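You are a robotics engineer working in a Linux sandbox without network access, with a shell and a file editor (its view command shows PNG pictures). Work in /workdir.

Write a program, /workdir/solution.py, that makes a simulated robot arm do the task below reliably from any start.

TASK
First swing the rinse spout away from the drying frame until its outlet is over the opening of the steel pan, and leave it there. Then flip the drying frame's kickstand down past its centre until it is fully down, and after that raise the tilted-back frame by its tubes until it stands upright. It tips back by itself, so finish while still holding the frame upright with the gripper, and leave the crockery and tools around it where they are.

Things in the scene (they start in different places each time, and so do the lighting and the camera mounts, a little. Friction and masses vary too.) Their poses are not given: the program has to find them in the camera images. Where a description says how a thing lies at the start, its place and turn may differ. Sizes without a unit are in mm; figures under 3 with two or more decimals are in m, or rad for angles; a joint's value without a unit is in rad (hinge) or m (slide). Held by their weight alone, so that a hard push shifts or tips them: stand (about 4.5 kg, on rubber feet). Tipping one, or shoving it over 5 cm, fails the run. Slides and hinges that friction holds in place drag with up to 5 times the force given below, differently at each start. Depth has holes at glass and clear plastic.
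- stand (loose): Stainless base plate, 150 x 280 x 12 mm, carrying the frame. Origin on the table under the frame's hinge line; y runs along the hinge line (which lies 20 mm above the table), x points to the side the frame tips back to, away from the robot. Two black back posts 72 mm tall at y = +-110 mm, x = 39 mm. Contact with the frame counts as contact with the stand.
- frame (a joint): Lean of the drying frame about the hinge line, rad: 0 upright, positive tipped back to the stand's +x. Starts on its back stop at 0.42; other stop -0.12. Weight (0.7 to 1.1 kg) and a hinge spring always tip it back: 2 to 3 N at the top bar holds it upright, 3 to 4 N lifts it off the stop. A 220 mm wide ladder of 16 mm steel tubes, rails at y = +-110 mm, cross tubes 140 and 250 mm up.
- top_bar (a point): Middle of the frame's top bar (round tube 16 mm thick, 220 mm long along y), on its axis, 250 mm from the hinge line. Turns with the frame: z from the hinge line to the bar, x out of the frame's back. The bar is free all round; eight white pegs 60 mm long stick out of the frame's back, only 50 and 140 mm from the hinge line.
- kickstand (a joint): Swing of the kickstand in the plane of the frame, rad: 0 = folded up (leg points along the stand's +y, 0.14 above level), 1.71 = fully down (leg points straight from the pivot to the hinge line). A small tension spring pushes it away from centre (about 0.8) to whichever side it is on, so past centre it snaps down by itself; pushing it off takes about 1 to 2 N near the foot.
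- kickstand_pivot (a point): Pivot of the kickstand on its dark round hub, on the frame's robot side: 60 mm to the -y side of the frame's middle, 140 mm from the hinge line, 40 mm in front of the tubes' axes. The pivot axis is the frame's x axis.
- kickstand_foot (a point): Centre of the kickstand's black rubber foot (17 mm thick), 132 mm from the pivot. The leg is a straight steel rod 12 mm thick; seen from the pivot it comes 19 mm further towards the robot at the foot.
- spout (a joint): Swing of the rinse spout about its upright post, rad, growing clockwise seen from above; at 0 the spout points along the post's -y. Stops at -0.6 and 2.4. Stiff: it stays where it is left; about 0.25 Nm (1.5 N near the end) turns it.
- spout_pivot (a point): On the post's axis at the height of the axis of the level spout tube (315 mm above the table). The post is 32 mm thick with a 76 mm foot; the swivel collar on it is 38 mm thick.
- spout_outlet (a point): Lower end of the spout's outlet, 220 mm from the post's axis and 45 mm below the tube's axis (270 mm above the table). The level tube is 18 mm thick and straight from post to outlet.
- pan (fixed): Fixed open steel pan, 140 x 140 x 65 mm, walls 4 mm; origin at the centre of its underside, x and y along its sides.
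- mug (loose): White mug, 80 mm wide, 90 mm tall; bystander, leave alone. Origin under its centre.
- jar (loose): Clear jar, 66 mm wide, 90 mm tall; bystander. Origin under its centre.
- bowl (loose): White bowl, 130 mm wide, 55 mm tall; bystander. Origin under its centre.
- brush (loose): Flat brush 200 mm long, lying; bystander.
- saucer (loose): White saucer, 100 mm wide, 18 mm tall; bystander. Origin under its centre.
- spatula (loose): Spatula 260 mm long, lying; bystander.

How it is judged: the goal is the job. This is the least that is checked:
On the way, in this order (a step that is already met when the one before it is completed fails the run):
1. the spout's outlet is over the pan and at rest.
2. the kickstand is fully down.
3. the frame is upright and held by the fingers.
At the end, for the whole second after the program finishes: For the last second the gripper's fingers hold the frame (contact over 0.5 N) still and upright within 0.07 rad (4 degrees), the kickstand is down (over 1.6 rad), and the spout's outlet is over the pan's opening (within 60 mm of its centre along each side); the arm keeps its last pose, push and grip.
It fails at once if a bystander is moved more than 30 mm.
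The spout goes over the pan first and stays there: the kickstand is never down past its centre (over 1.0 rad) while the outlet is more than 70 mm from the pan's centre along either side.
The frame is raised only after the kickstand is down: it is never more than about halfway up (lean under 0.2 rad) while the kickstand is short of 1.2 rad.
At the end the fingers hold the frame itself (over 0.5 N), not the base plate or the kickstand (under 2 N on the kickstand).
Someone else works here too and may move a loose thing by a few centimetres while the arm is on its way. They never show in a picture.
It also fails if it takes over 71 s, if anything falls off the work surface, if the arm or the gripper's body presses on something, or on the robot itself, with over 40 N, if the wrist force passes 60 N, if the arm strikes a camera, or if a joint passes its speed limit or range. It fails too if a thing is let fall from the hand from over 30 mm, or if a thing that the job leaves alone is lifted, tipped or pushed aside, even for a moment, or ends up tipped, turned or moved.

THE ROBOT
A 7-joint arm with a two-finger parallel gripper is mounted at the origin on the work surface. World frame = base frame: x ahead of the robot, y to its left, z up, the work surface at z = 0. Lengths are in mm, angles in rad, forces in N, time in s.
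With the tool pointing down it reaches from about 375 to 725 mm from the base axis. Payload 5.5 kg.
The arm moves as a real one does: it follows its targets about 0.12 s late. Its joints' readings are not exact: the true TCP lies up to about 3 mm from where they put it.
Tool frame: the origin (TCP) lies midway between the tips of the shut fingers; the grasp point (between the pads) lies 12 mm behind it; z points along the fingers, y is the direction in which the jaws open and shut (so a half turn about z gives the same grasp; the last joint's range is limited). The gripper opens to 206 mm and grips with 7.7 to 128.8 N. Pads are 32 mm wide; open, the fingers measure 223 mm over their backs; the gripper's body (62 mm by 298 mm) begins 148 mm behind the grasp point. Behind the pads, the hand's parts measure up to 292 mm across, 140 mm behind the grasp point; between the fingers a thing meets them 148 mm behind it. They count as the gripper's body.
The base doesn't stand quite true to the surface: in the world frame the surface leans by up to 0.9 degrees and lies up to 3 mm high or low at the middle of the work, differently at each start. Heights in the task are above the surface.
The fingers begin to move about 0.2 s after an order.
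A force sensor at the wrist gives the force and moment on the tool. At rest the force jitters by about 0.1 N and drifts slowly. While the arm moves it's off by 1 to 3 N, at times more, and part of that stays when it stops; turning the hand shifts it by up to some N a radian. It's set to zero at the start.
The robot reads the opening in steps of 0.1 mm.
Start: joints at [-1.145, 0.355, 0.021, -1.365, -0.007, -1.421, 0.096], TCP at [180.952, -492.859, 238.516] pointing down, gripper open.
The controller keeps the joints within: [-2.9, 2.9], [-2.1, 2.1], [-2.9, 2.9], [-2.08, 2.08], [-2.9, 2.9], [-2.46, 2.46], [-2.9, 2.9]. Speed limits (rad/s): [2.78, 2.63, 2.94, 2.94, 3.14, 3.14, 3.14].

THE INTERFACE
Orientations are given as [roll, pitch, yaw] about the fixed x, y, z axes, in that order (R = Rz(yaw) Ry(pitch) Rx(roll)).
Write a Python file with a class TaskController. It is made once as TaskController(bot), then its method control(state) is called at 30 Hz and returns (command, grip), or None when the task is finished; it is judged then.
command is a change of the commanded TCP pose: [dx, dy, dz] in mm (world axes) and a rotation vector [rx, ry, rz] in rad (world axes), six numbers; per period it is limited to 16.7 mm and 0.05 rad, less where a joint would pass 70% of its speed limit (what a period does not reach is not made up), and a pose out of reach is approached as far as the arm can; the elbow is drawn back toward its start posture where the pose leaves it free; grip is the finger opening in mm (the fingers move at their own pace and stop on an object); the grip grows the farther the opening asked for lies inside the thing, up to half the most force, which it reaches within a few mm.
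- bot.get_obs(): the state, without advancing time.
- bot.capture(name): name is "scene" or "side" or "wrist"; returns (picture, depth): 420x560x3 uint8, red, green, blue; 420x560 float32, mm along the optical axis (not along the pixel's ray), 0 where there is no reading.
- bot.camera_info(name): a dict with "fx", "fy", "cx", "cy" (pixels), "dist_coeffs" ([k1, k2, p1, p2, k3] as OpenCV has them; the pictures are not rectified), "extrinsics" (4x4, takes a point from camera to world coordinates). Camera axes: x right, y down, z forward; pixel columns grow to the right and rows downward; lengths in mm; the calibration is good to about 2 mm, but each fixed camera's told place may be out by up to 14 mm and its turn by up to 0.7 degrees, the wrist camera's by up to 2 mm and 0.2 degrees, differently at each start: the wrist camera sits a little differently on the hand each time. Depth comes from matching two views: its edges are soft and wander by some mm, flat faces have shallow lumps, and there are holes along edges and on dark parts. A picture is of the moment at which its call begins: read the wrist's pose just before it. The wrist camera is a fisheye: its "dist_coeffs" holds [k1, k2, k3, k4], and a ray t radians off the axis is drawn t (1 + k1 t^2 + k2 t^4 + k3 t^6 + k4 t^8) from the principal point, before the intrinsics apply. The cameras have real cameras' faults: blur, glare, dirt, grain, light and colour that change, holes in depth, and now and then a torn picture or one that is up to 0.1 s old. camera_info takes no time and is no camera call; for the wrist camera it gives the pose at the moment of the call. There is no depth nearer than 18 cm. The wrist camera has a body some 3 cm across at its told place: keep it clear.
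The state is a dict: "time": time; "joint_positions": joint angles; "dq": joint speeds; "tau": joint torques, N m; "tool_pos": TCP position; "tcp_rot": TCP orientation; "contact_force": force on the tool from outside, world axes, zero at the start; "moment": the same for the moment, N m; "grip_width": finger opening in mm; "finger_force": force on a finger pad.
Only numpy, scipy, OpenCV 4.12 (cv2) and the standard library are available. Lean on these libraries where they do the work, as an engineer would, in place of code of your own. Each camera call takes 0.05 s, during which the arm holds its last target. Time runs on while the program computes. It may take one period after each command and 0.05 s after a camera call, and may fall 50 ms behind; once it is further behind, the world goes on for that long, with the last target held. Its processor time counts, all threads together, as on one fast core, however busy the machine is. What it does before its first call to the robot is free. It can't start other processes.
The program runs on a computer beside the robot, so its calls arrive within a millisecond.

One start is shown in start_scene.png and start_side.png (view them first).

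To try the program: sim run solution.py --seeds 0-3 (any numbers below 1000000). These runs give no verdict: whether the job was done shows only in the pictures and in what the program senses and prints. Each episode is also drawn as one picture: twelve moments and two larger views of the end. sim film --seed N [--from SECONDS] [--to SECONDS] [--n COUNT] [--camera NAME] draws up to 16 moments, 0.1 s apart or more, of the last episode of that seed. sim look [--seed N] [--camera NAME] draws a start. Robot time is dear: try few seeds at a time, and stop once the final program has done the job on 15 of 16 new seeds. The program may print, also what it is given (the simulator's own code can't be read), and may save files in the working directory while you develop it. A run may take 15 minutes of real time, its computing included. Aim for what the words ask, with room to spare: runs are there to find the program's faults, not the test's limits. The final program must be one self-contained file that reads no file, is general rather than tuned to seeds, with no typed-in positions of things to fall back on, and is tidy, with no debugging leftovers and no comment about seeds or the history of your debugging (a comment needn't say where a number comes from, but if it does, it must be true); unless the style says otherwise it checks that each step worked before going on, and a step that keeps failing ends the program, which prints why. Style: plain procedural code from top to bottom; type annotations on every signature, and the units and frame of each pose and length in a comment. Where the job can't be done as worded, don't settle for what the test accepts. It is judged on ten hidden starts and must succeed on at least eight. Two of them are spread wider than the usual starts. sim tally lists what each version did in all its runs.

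View /workdir/start_scene.png

View /workdir/start_side.png

```bash
cd /workdir; ls -la; sim --help; sim run --help; sim look --help; sim film --help; nproc; python3 -V; python3 -c "import matplotlib"
```

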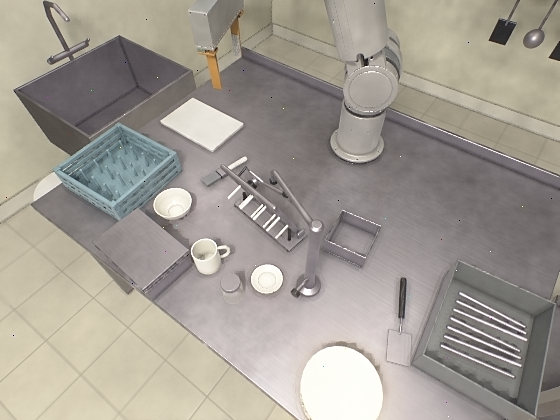

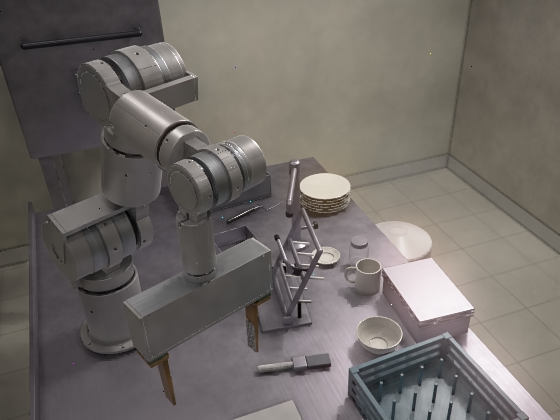

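```text
total 580
drwxr-xr-x  3 agent agent   4096 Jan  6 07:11 .
drwxr-xr-x 23 root  root    4096 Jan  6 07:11 ..
drwxr-xr-x  2 agent agent   4096 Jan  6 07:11 pics
-rw-r--r--  1 agent agent 318728 Jan  1  1970 start_scene.png
-rw-r--r--  1 agent agent 260605 Jan  1  1970 start_side.png
usage: sim [-h] {run,look,film,tally} ...

positional arguments:
  {run,look,film,tally}

options:
  -h, --help            show this help message and exit
usage: sim run [-h] [--seeds SEEDS] [--film] program

positional arguments:
  program

options:
  -h, --help     show this help message and exit
  --seeds SEEDS
  --film
usage: sim look [-h] [--seed SEED] [--camera CAMERA]

options:
  -h, --help       show this help message and exit
  --seed SEED
  --camera CAMERA
usage: sim film [-h] [--seed SEED] [--from START] [--to STOP] [--n N]
                [--camera CAMERA]

options:
  -h, --help       show this help message and exit
  --seed SEED
  --from START
  --to STOP
  --n N
  --camera CAMERA
4
Python 3.13.15
Traceback (most recent call last):
  File "<string>", line 1, in <module>
    import matplotlib
ModuleNotFoundError: No module named 'matplotlib'
```

```bash
cd /workdir; for s in 1 2 3 4 5 6; do sim look --seed $s; done; sim look --seed 1 --camera wrist; ls pics; sim tally
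```

```text
picture: /workdir/pics/look_1.png
picture: /workdir/pics/look_2.png
picture: /workdir/pics/look_3.png
picture: /workdir/pics/look_4.png
picture: /workdir/pics/look_5.png
picture: /workdir/pics/look_6.png
picture: /workdir/pics/look_7.png
look_1.png
look_2.png
look_3.png
look_4.png
look_5.png
look_6.png
look_7.png
no runs yet
```

```bash
cd /workdir; python3 -c "
import cv2,numpy as np
im=[cv2.imread(f'pics/look_{i}.png') for i in range(1,8)]
print([i.shape for i in im])
cv2.imwrite('m.png',np.vstack([np.hstack(im[0:3]),np.hstack(im[3:6])]))"
```

View /workdir/m.png

View /workdir/pics/look_7.png

```text
[(420, 560, 3), (420, 560, 3), (420, 560, 3), (420, 560, 3), (420, 560, 3), (420, 560, 3), (420, 560, 3)]
```

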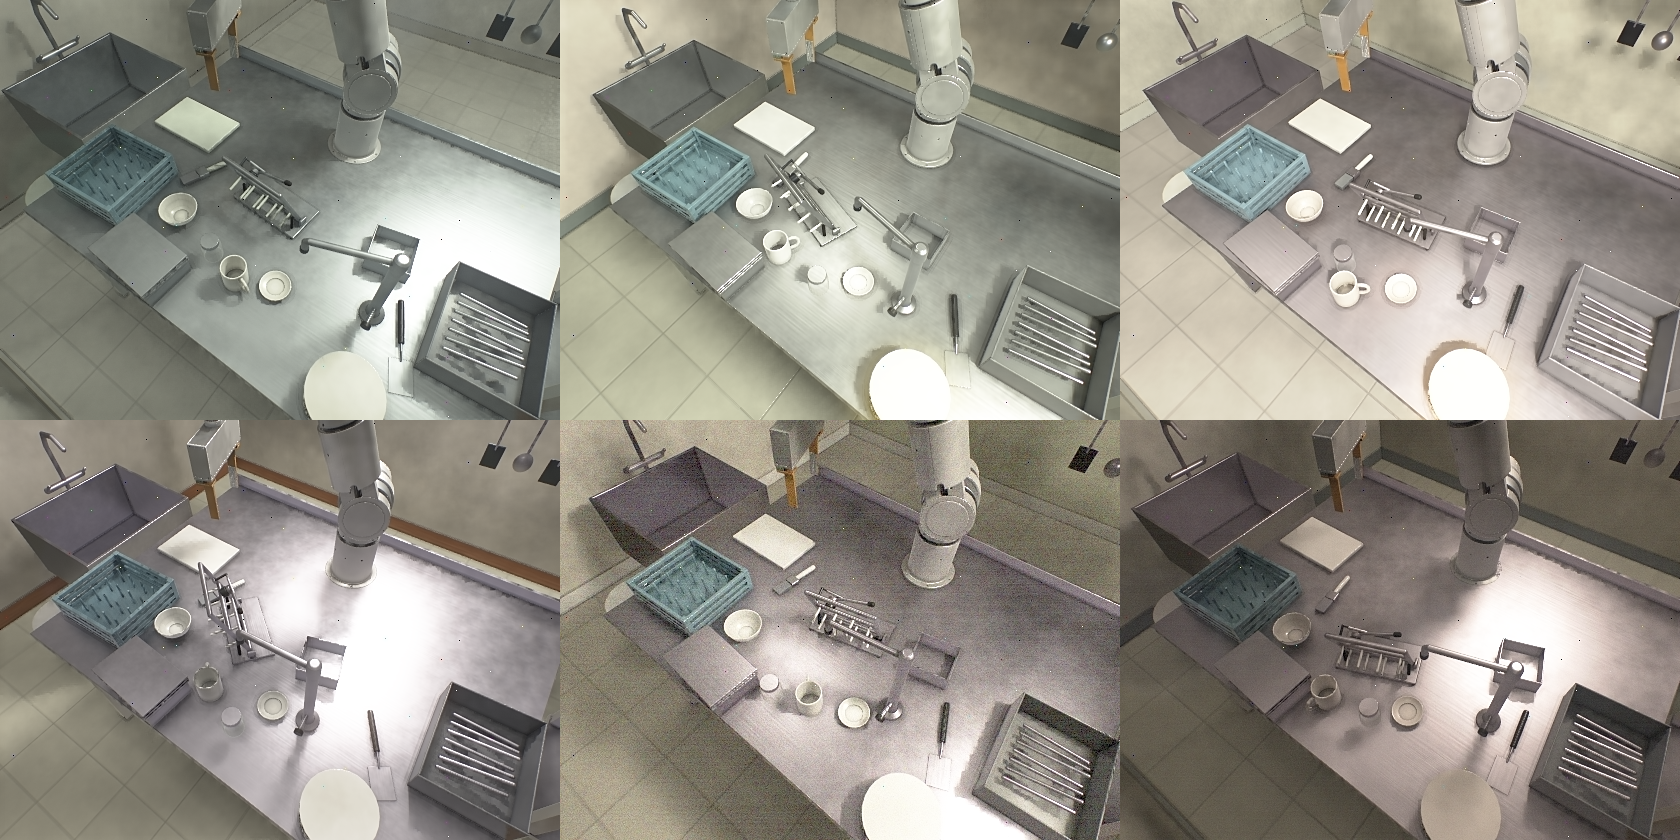

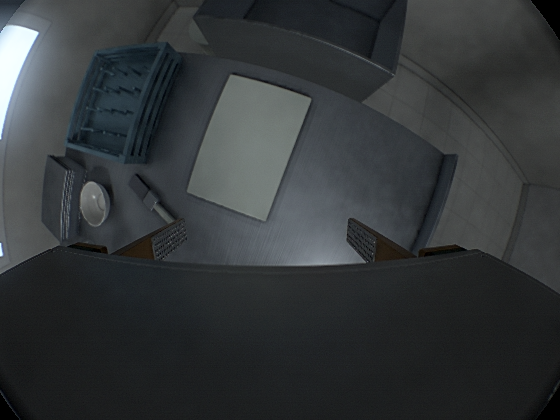

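```bash
cd /workdir; mkdir -p data; cat > p0.py <<'E'
import numpy as np, pickle, time
class TaskController:
    def __init__(s,bot):
        s.bot=bot
    def control(s,st):
        print(st)
        d={}
        for n in ['scene','side','wrist']:
            i=s.bot.camera_info(n); print(n,i)
            d[n]=(i,)+tuple(s.bot.capture(n))
        d['st']=st
        pickle.dump(d,open(f'data/p0_{time.time():.2f}.pkl','wb'))
        return None
E
time sim run p0.py --seeds 0-1; ls data
```

```text
seed 0: ran (1.45 s)
  peaks (forces smoothed over 0.04 s; joint_speed as a share of its limit): {'wrist_N': 0.06, 'joint_speed': 0.0}
  printed:
    {'time': 0.0, 'joint_positions': array([-1.14450049,  0.35516969,  0.02126454, -1.36593218, -0.00733281,
           -1.42151219,  0.09550696]), 'dq': array([-1.64091580e-03, -6.95302921e-04, -1.45686635e-03,  7.34137929e-05,
            6.10760849e-04,  2.37633184e-03,  2.27389567e-04]), 'tau': array([-3.82081462e-01, -6.32961233e+01, -3.57222630e+00,  2.89242922e+01,
           -2.14012366e+00,  8.24733544e-02,  5.51476389e-02]), 'tool_pos': array([ 180.83767796, -492.46377915,  238.10282997]), 'tcp_rot': array([-3.14153927e+00,  9.52991163e-04, -1.21897216e+00]), 'contact_force': array([0., 0., 0.]), 'moment': array([-0.00301075, -0.00194746, -0.00452864]), 'finger_force': 0.0, 'grip_width': 205.653}
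    scene {'fx': 358.05, 'fy': 358.05, 'cx': 282.21250000000003, 'cy': 221.6625, 'dist_coeffs': array([0.0384, 0.    , 0.    , 0.    , 0.    ]), 'extrinsics': array([[-6.06027230e-01,  6.56628026e-01, -4.48966182e-01,
             1.05669356e+03],
           [ 7.95183269e-01,  5.14550694e-01, -3.20813267e-01,
             3.83135107e+02],
           [ 2.03608786e-02, -5.51431972e-01, -8.33971352e-01,
             1.08188717e+03],
           [ 0.00000000e+00,  0.00000000e+00,  0.00000000e+00,
             1.00000000e+00]])}
    side {'fx': 579.4250000000001, 'fy': 579.4250000000001, 'cx': 294.9875, 'cy': 224.90000000000003, 'dist_coeffs': array([0.0486, 0.    , 0.    , 0.    , 0.    ]), 'extrinsics': array([[ 9.37617798e-01, -1.95083080e-01,  2.87776747e-01,
             7.28888321e+01],
           [-3.47659242e-01, -5.20311929e-01,  7.80005479e-01,
            -1.37926565e+03],
           [-2.43219720e-03, -8.31395266e-01, -5.55676161e-01,
             1.19485089e+03],
           [ 0.00000000e+00,  0.00000000e+00,  0.00000000e+00,
             1.00000000e+00]])}
    wrist {'fx': 217.4375, 'fy': 217.44449999999998, 'cx': 276.6545, 'cy': 212.202, 'dist_coeffs': array([-0.02451, -0.00063,  0.00284, -0.00151]), 'extrinsics': array([[-9.39235959e-01, -3.36899922e-01, -6.58350582e-02,
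             1.93188541e+02],
           [-3.43272214e-01,  9.21806265e-01,  1.80103850e-01,
            -5.65427989e+02],
           [ 1.01960585e-05,  1.91759358e-01, -9.81441974e-01,
             4.95304488e+02],
           [ 0.00000000e+00,  0.00000000e+00,  0.00000000e+00,
             1.00000000e+00]])}
seed 1: ran (1.45 s)
  peaks (forces smoothed over 0.04 s; joint_speed as a share of its limit): {'wrist_N': 0.07, 'joint_speed': 0.0}
  printed:
    {'time': 0.0, 'joint_positions': array([-1.14450655,  0.35517472,  0.02125142, -1.36593553, -0.00733485,
           -1.42149974,  0.09549814]), 'dq': array([-1.42948799e-03, -8.67713183e-05,  1.76534590e-03,  1.07595436e-03,
            9.27562344e-04,  1.60667635e-03,  6.50735643e-04]), 'tau': array([ 6.37139067e-01, -7.28290605e+01, -3.11177492e+00,  2.89564414e+01,
           -1.98206693e+00,  8.10622527e-02,  5.41124059e-02]), 'tool_pos': array([ 180.82846888, -492.46983146,  238.09974428]), 'tcp_rot': array([-3.14154532e+00,  9.48422549e-04, -1.21898137e+00]), 'contact_force': array([0., 0., 0.]), 'moment': array([ 0.00446891, -0.01022465,  0.00302507]), 'finger_force': 0.0, 'grip_width': 205.653}
    scene {'fx': 358.05, 'fy': 358.05, 'cx': 282.21250000000003, 'cy': 221.6625, 'dist_coeffs': array([0.0384, 0.    , 0.    , 0.    , 0.    ]), 'extrinsics': array([[-5.72394291e-01,  6.72256704e-01, -4.69505803e-01,
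             1.07541113e+03],
           [ 8.19858644e-01,  4.78997467e-01, -3.13676952e-01,
             3.73921492e+02],
           [ 1.40206562e-02, -5.64475287e-01, -8.25330886e-01,
             1.02401251e+03],
           [ 0.00000000e+00,  0.00000000e+00,  0.00000000e+00,
             1.00000000e+00]])}
    side {'fx': 579.4250000000001, 'fy': 579.4250000000001, 'cx': 294.9875, 'cy': 224.90000000000003, 'dist_coeffs': array([0.0486, 0.    , 0.    , 0.    , 0.    ]), 'extrinsics': array([[ 9.28113214e-01, -2.41483425e-01,  2.83357754e-01,
             8.75627065e+01],
           [-3.70507784e-01, -5.24555437e-01,  7.66528261e-01,
            -1.35473895e+03],
           [-3.64670191e-02, -8.16411262e-01, -5.76318322e-01,
             1.22655468e+03],
           [ 0.00000000e+00,  0.00000000e+00,  0.00000000e+00,
             1.00000000e+00]])}
    wrist {'fx': 217.4375, 'fy': 217.44449999999998, 'cx': 276.6545, 'cy': 212.202, 'dist_coeffs': array([-0.02451, -0.00063,  0.00284, -0.00151]), 'extrinsics': array([[-9.39241623e-01, -3.36883818e-01, -6.58366729e-02,
             1.93178040e+02],
           [-3.43256717e-01,  9.21812450e-01,  1.80101732e-01,
            -5.65431535e+02],
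           [ 1.57058217e-05,  1.91757923e-01, -9.81442254e-01,
             4.95304871e+02],
           [ 0.00000000e+00,  0.00000000e+00,  0.00000000e+00,
             1.00000000e+00]])}
2 run
p0_1799219539.31.pkl
p0_1799219539.85.pkl

real	0m3.600s
user	0m0.025s
sys	0m0.008s
```

```bash
cd /workdir; cat > u.py <<'E'
import numpy as np, cv2, pickle, glob
def cloud(info,depth,fish):
    K=np.array([[info['fx'],0,info['cx']],[0,info['fy'],info['cy']],[0,0,1.]])
    v,u=np.mgrid[:420,:560]; p=np.stack([u,v],-1).reshape(-1,1,2).astype(float)
    r=(cv2.fisheye.undistortPoints(p,K,info['dist_coeffs']) if fish else cv2.undistortPoints(p,K,info['dist_coeffs'])).reshape(420,560,2)
    P=np.dstack([r,np.ones((420,560))])*depth[...,None]
    E=info['extrinsics']; W=P@E[:3,:3].T+E[:3,3]
    W[depth<=0]=np.nan
    return W
def hcol(z,lo=-20,hi=350):
    c=cv2.applyColorMap(np.clip((np.nan_to_num(z)-lo)/(hi-lo)*255,0,255).astype(np.uint8),cv2.COLORMAP_TURBO); c[np.isnan(z)]=0; return c
def top(W,s=1.0,x=(200,900),y=(-450,500)):
    P=W.reshape(-1,3); P=P[np.isfinite(P[:,0])]; P=P[P[:,2]<400]; P=P[np.argsort(P[:,2])]
    H=np.full((int((x[1]-x[0])*s),int((y[1]-y[0])*s)),np.nan)
    i=((x[1]-P[:,0])*s).astype(int); j=((y[1]-P[:,1])*s).astype(int)
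    k=(i>=0)&(j>=0)&(i<H.shape[0]-1)&(j<H.shape[1]-1)
    for a in (0,1):
      for b in (0,1): H[i[k]+a,j[k]+b]=np.fmax(H[i[k]+a,j[k]+b],P[k,2])
    return hcol(H)
E
python3 -c "
from u import *
d=pickle.load(open(sorted(glob.glob('data/p0*'))[0],'rb'))
a=[];b=[]
for n in ['scene','side','wrist']:
    W=cloud(d[n][0],d[n][2],n=='wrist'); a.append(hcol(W[...,2])); b.append(top(W,0.88)[:,:836])
cv2.imwrite('m.png',np.vstack([np.hstack(a)[:,:1672],np.hstack(b[:2])]))
"
```

View /workdir/m.png

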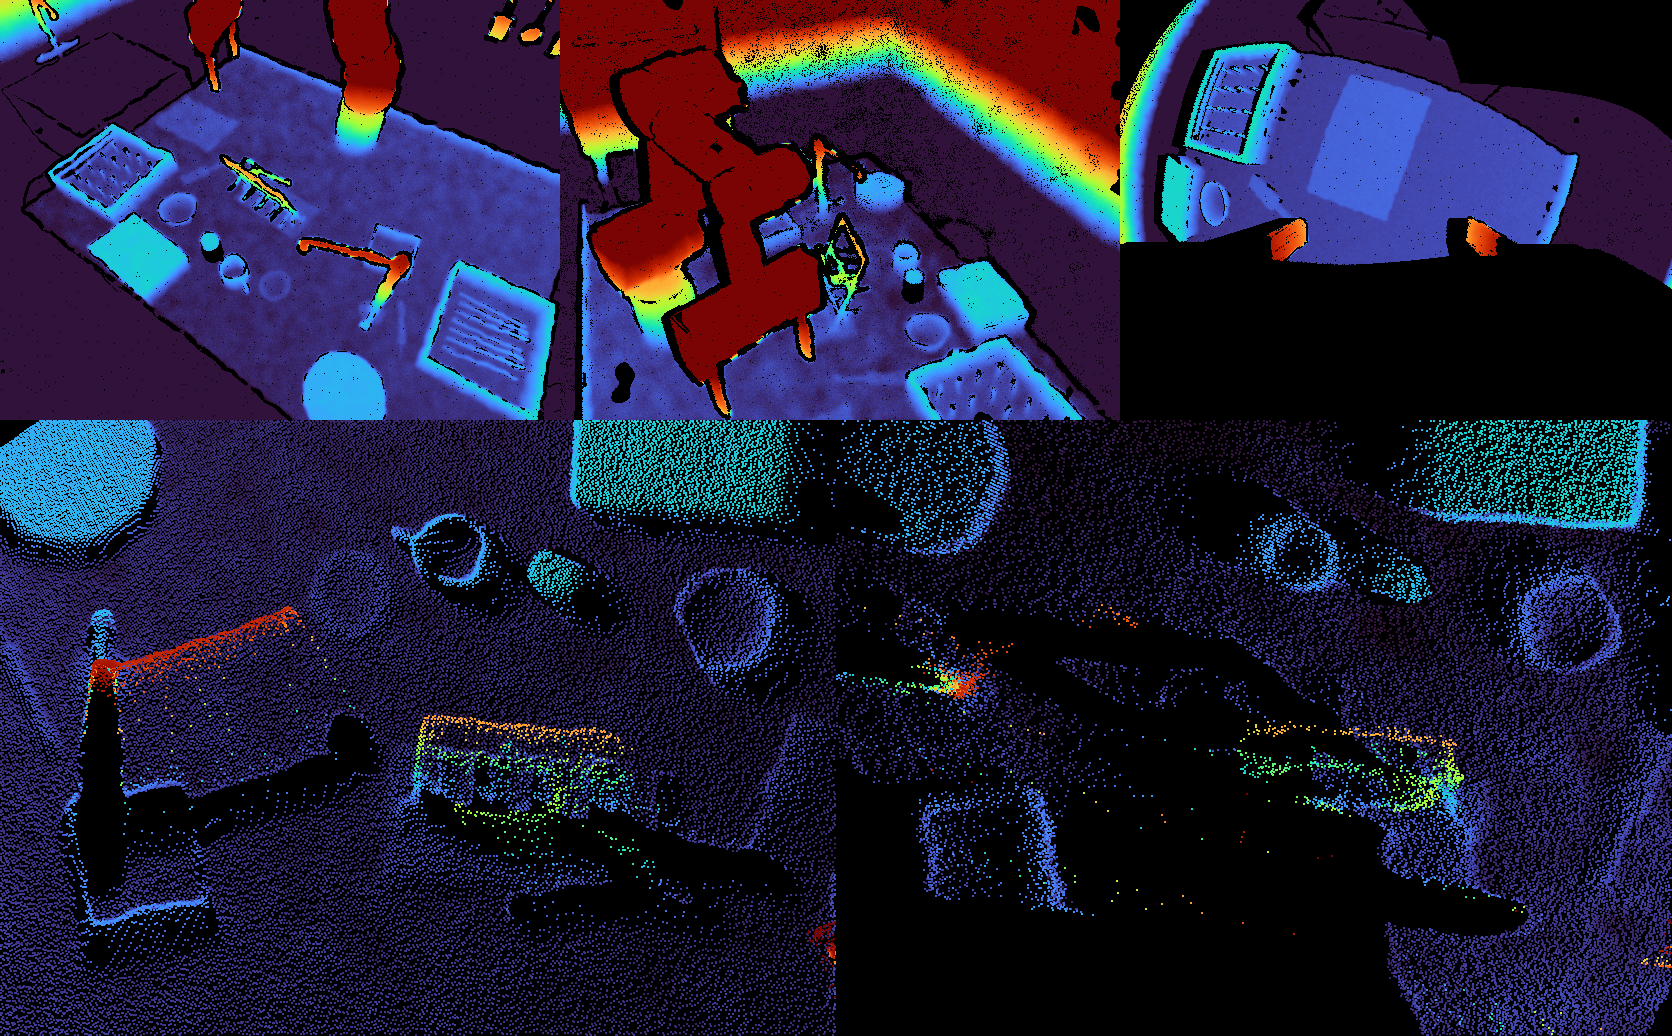

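```bash
cd /workdir; rm data/*; cat > p0.py <<'E'
import numpy as np, pickle, time
class TaskController:
    def __init__(s,bot):
        s.bot=bot
    def control(s,st):
        d=[(s.bot.camera_info('scene'),)+tuple(s.bot.capture('scene')) for _ in range(3)]
        n=f"data/sc_{d[0][0]['extrinsics'][0,3]:.2f}.pkl"; print(n)
        pickle.dump(d,open(n,'wb'))
        return None
E
cat > p1.py <<'E'
import numpy as np, pickle
from scipy.spatial.transform import Rotation as R
def ori(yaw,tilt): return R.from_euler('z',yaw)*R.from_euler('y',-tilt)*R.from_euler('x',np.pi)
class TaskController:
    def __init__(s,bot):
        s.bot=bot; s.g=s.run(); s.log=[]; s.grip=206
    def control(s,st):
        s.log.append(st)
        return next(s.g,None)
    def go(s,p,r,T):
        n=int(T*30); dp=np.array(p)-s.p; dr=(r*s.r.inv()).as_rotvec()
        u=np.linspace(0,1,n+1); u=u**3*(10-15*u+6*u*u)
        for d in np.diff(u): yield np.r_[dp*d,dr*d],s.grip
        s.p=np.array(p,float); s.r=r
        for _ in range(12): yield np.zeros(6),s.grip
        st=s.bot.get_obs(); print(p,st['tool_pos'].round(1),(R.from_euler('xyz',st['tcp_rot'])*r.inv()).as_rotvec().round(3),st['joint_positions'].round(2),st['contact_force'].round(1))
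    def run(s):
        b=s.bot; st=b.get_obs(); s.p=st['tool_pos']; s.r=R.from_euler('xyz',st['tcp_rot'])
        name=f"data/sv_{b.camera_info('scene')['extrinsics'][0,3]:.2f}.pkl"; V=[]
        def cap(n='wrist'): V.append((n,b.camera_info(n))+tuple(b.capture(n)))
        cap('scene')
        yield from s.go([250,-430,400],s.r,1.3)
        yield from s.go([440,-60,400],ori(0,0.2),1.8); cap()
        s.grip=0
        yield from s.go([480,240,400],ori(0.4,0.0),1.8); cap();cap('side');cap('scene')
        yield from s.go([650,200,390],ori(0.4,0.2),1.5); cap()
        yield from s.go([420,0,380],ori(0,0),1.5); cap();cap('side')
        pickle.dump((V,s.log),open(name,'wb'))
E
sim run p0.py --seeds 0-23 | grep -E "seed|data" | paste - - ; sim run p1.py --seeds 4-5
```

```text
seed 0: ran (1.45 s)	    data/sc_1056.69.pkl
seed 1: ran (1.45 s)	    data/sc_1075.41.pkl
seed 2: ran (1.45 s)	    data/sc_1070.36.pkl
seed 3: ran (1.45 s)	    data/sc_1059.20.pkl
seed 4: ran (1.45 s)	    data/sc_1081.05.pkl
seed 5: ran (1.45 s)	    data/sc_1066.85.pkl
seed 6: ran (1.45 s)	    data/sc_1071.36.pkl
seed 7: ran (1.45 s)	    data/sc_1041.22.pkl
seed 8: ran (1.45 s)	    data/sc_1099.68.pkl
seed 9: ran (1.45 s)	    data/sc_1069.55.pkl
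seed 10: ran (1.45 s)	    data/sc_1070.24.pkl
seed 11: ran (1.45 s)	    data/sc_1043.53.pkl
seed 12: ran (1.45 s)	    data/sc_1050.94.pkl
seed 13: ran (1.45 s)	    data/sc_1085.98.pkl
seed 14: ran (1.45 s)	    data/sc_1065.60.pkl
seed 15: ran (1.45 s)	    data/sc_1052.90.pkl
seed 16: ran (1.45 s)	    data/sc_1085.45.pkl
seed 17: ran (1.45 s)	    data/sc_1069.83.pkl
seed 18: ran (1.45 s)	    data/sc_1056.53.pkl
seed 19: ran (1.45 s)	    data/sc_1074.55.pkl
seed 20: ran (1.45 s)	    data/sc_1057.06.pkl
seed 21: ran (1.45 s)	    data/sc_1069.43.pkl
seed 22: ran (1.45 s)	    data/sc_1070.95.pkl
seed 23: ran (1.45 s)	    data/sc_1052.59.pkl
seed 4: ran (11.6 s)
  peaks (forces smoothed over 0.04 s; joint_speed as a share of its limit): {'wrist_N': 2.07, 'joint_speed': 0.23}
  printed:
    [250, -430, 400] [ 250.1 -430.2  401. ] [-0.002 -0.001 -0.   ] [-1.03  0.29  0.13 -1.   -0.04 -1.85  0.3 ] [ 0.6 -0.3 -0. ]
    [440, -60, 400] [439.7 -60.7 400.2] [ 0. -0. -0.] [-0.32 -0.08  0.26 -1.46  0.03 -1.56 -0.06] [ 2.  -0.2  0.1]
    [480, 240, 400] [480.8 238.2 401. ] [-0.001 -0.003 -0.002] [ 0.27  0.32  0.47 -0.96 -0.15 -1.89  0.27] [ 3.4  0.1 -0. ]
    [650, 200, 390] [650.9 197.5 390.8] [-0.001 -0.002 -0.003] [ 0.2   0.48  0.34 -0.77 -0.18 -1.71  0.05] [3.3 0.2 0.3]
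    [420, 0, 380] [ 4.208e+02 -4.000e-01  3.804e+02] [ 0.    -0.001 -0.001] [ 0.1   0.12  0.01 -1.28 -0.   -1.74  0.11] [ 2.5 -0.2  0.3]
seed 5: ran (11.6 s)
  peaks (forces smoothed over 0.04 s; joint_speed as a share of its limit): {'wrist_N': 2.03, 'joint_speed': 0.23}
  printed:
    [250, -430, 400] [ 250.1 -430.2  400.8] [-0.001 -0.001 -0.   ] [-1.03  0.29  0.13 -1.   -0.04 -1.85  0.3 ] [-0.  -0.4  0.1]
    [440, -60, 400] [439.7 -60.7 400.2] [ 0. -0. -0.] [-0.32 -0.08  0.26 -1.46  0.03 -1.56 -0.06] [-1.9 -1.8 -0.3]
    [480, 240, 400] [480.8 238.2 401. ] [-0.001 -0.003 -0.002] [ 0.27  0.32  0.47 -0.96 -0.15 -1.89  0.27] [-1.  -2.2 -0. ]
    [650, 200, 390] [650.9 197.4 390.8] [-0.001 -0.002 -0.003] [ 0.2   0.48  0.34 -0.77 -0.18 -1.71  0.05] [-1.3 -2.  -0.2]
    [420, 0, 380] [ 4.208e+02 -4.000e-01  3.804e+02] [ 0.    -0.001 -0.001] [ 0.1   0.12  0.01 -1.28 -0.   -1.74  0.11] [-0.6 -1.5 -0.2]
seed 4 drawn, picture: /workdir/pics/film_28_4.png
seed 5 drawn, picture: /workdir/pics/film_28_5.png
2 run
```

```bash
cd /workdir; python3 -c "
from u import *
V,log=pickle.load(open('data/sv_1081.05.pkl','rb'))
w=[v for v in V if v[0]=='wrist']
a=[v[2] for v in w]; b=[hcol(cloud(v[1],v[3],1)[...,2]) for v in w]
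cv2.imwrite('m.png',np.vstack([np.hstack([x[:300,:,::-1] for x in a[:3]]),np.hstack([x[:300] for x in b[:3]]),np.hstack([top(cloud(v[1],v[3],1),0.8,(250,800),(-250,451))[:,:560] for v in w[:3]])]))
s=[v[2][...,::-1] for v in V if v[0]=='side']
cv2.imwrite('m2.png',cv2.resize(np.hstack(s),None,fx=1.5,fy=1.5))
"
```

View /workdir/m.png

View /workdir/pics/film_28_4.png

View /workdir/m2.png

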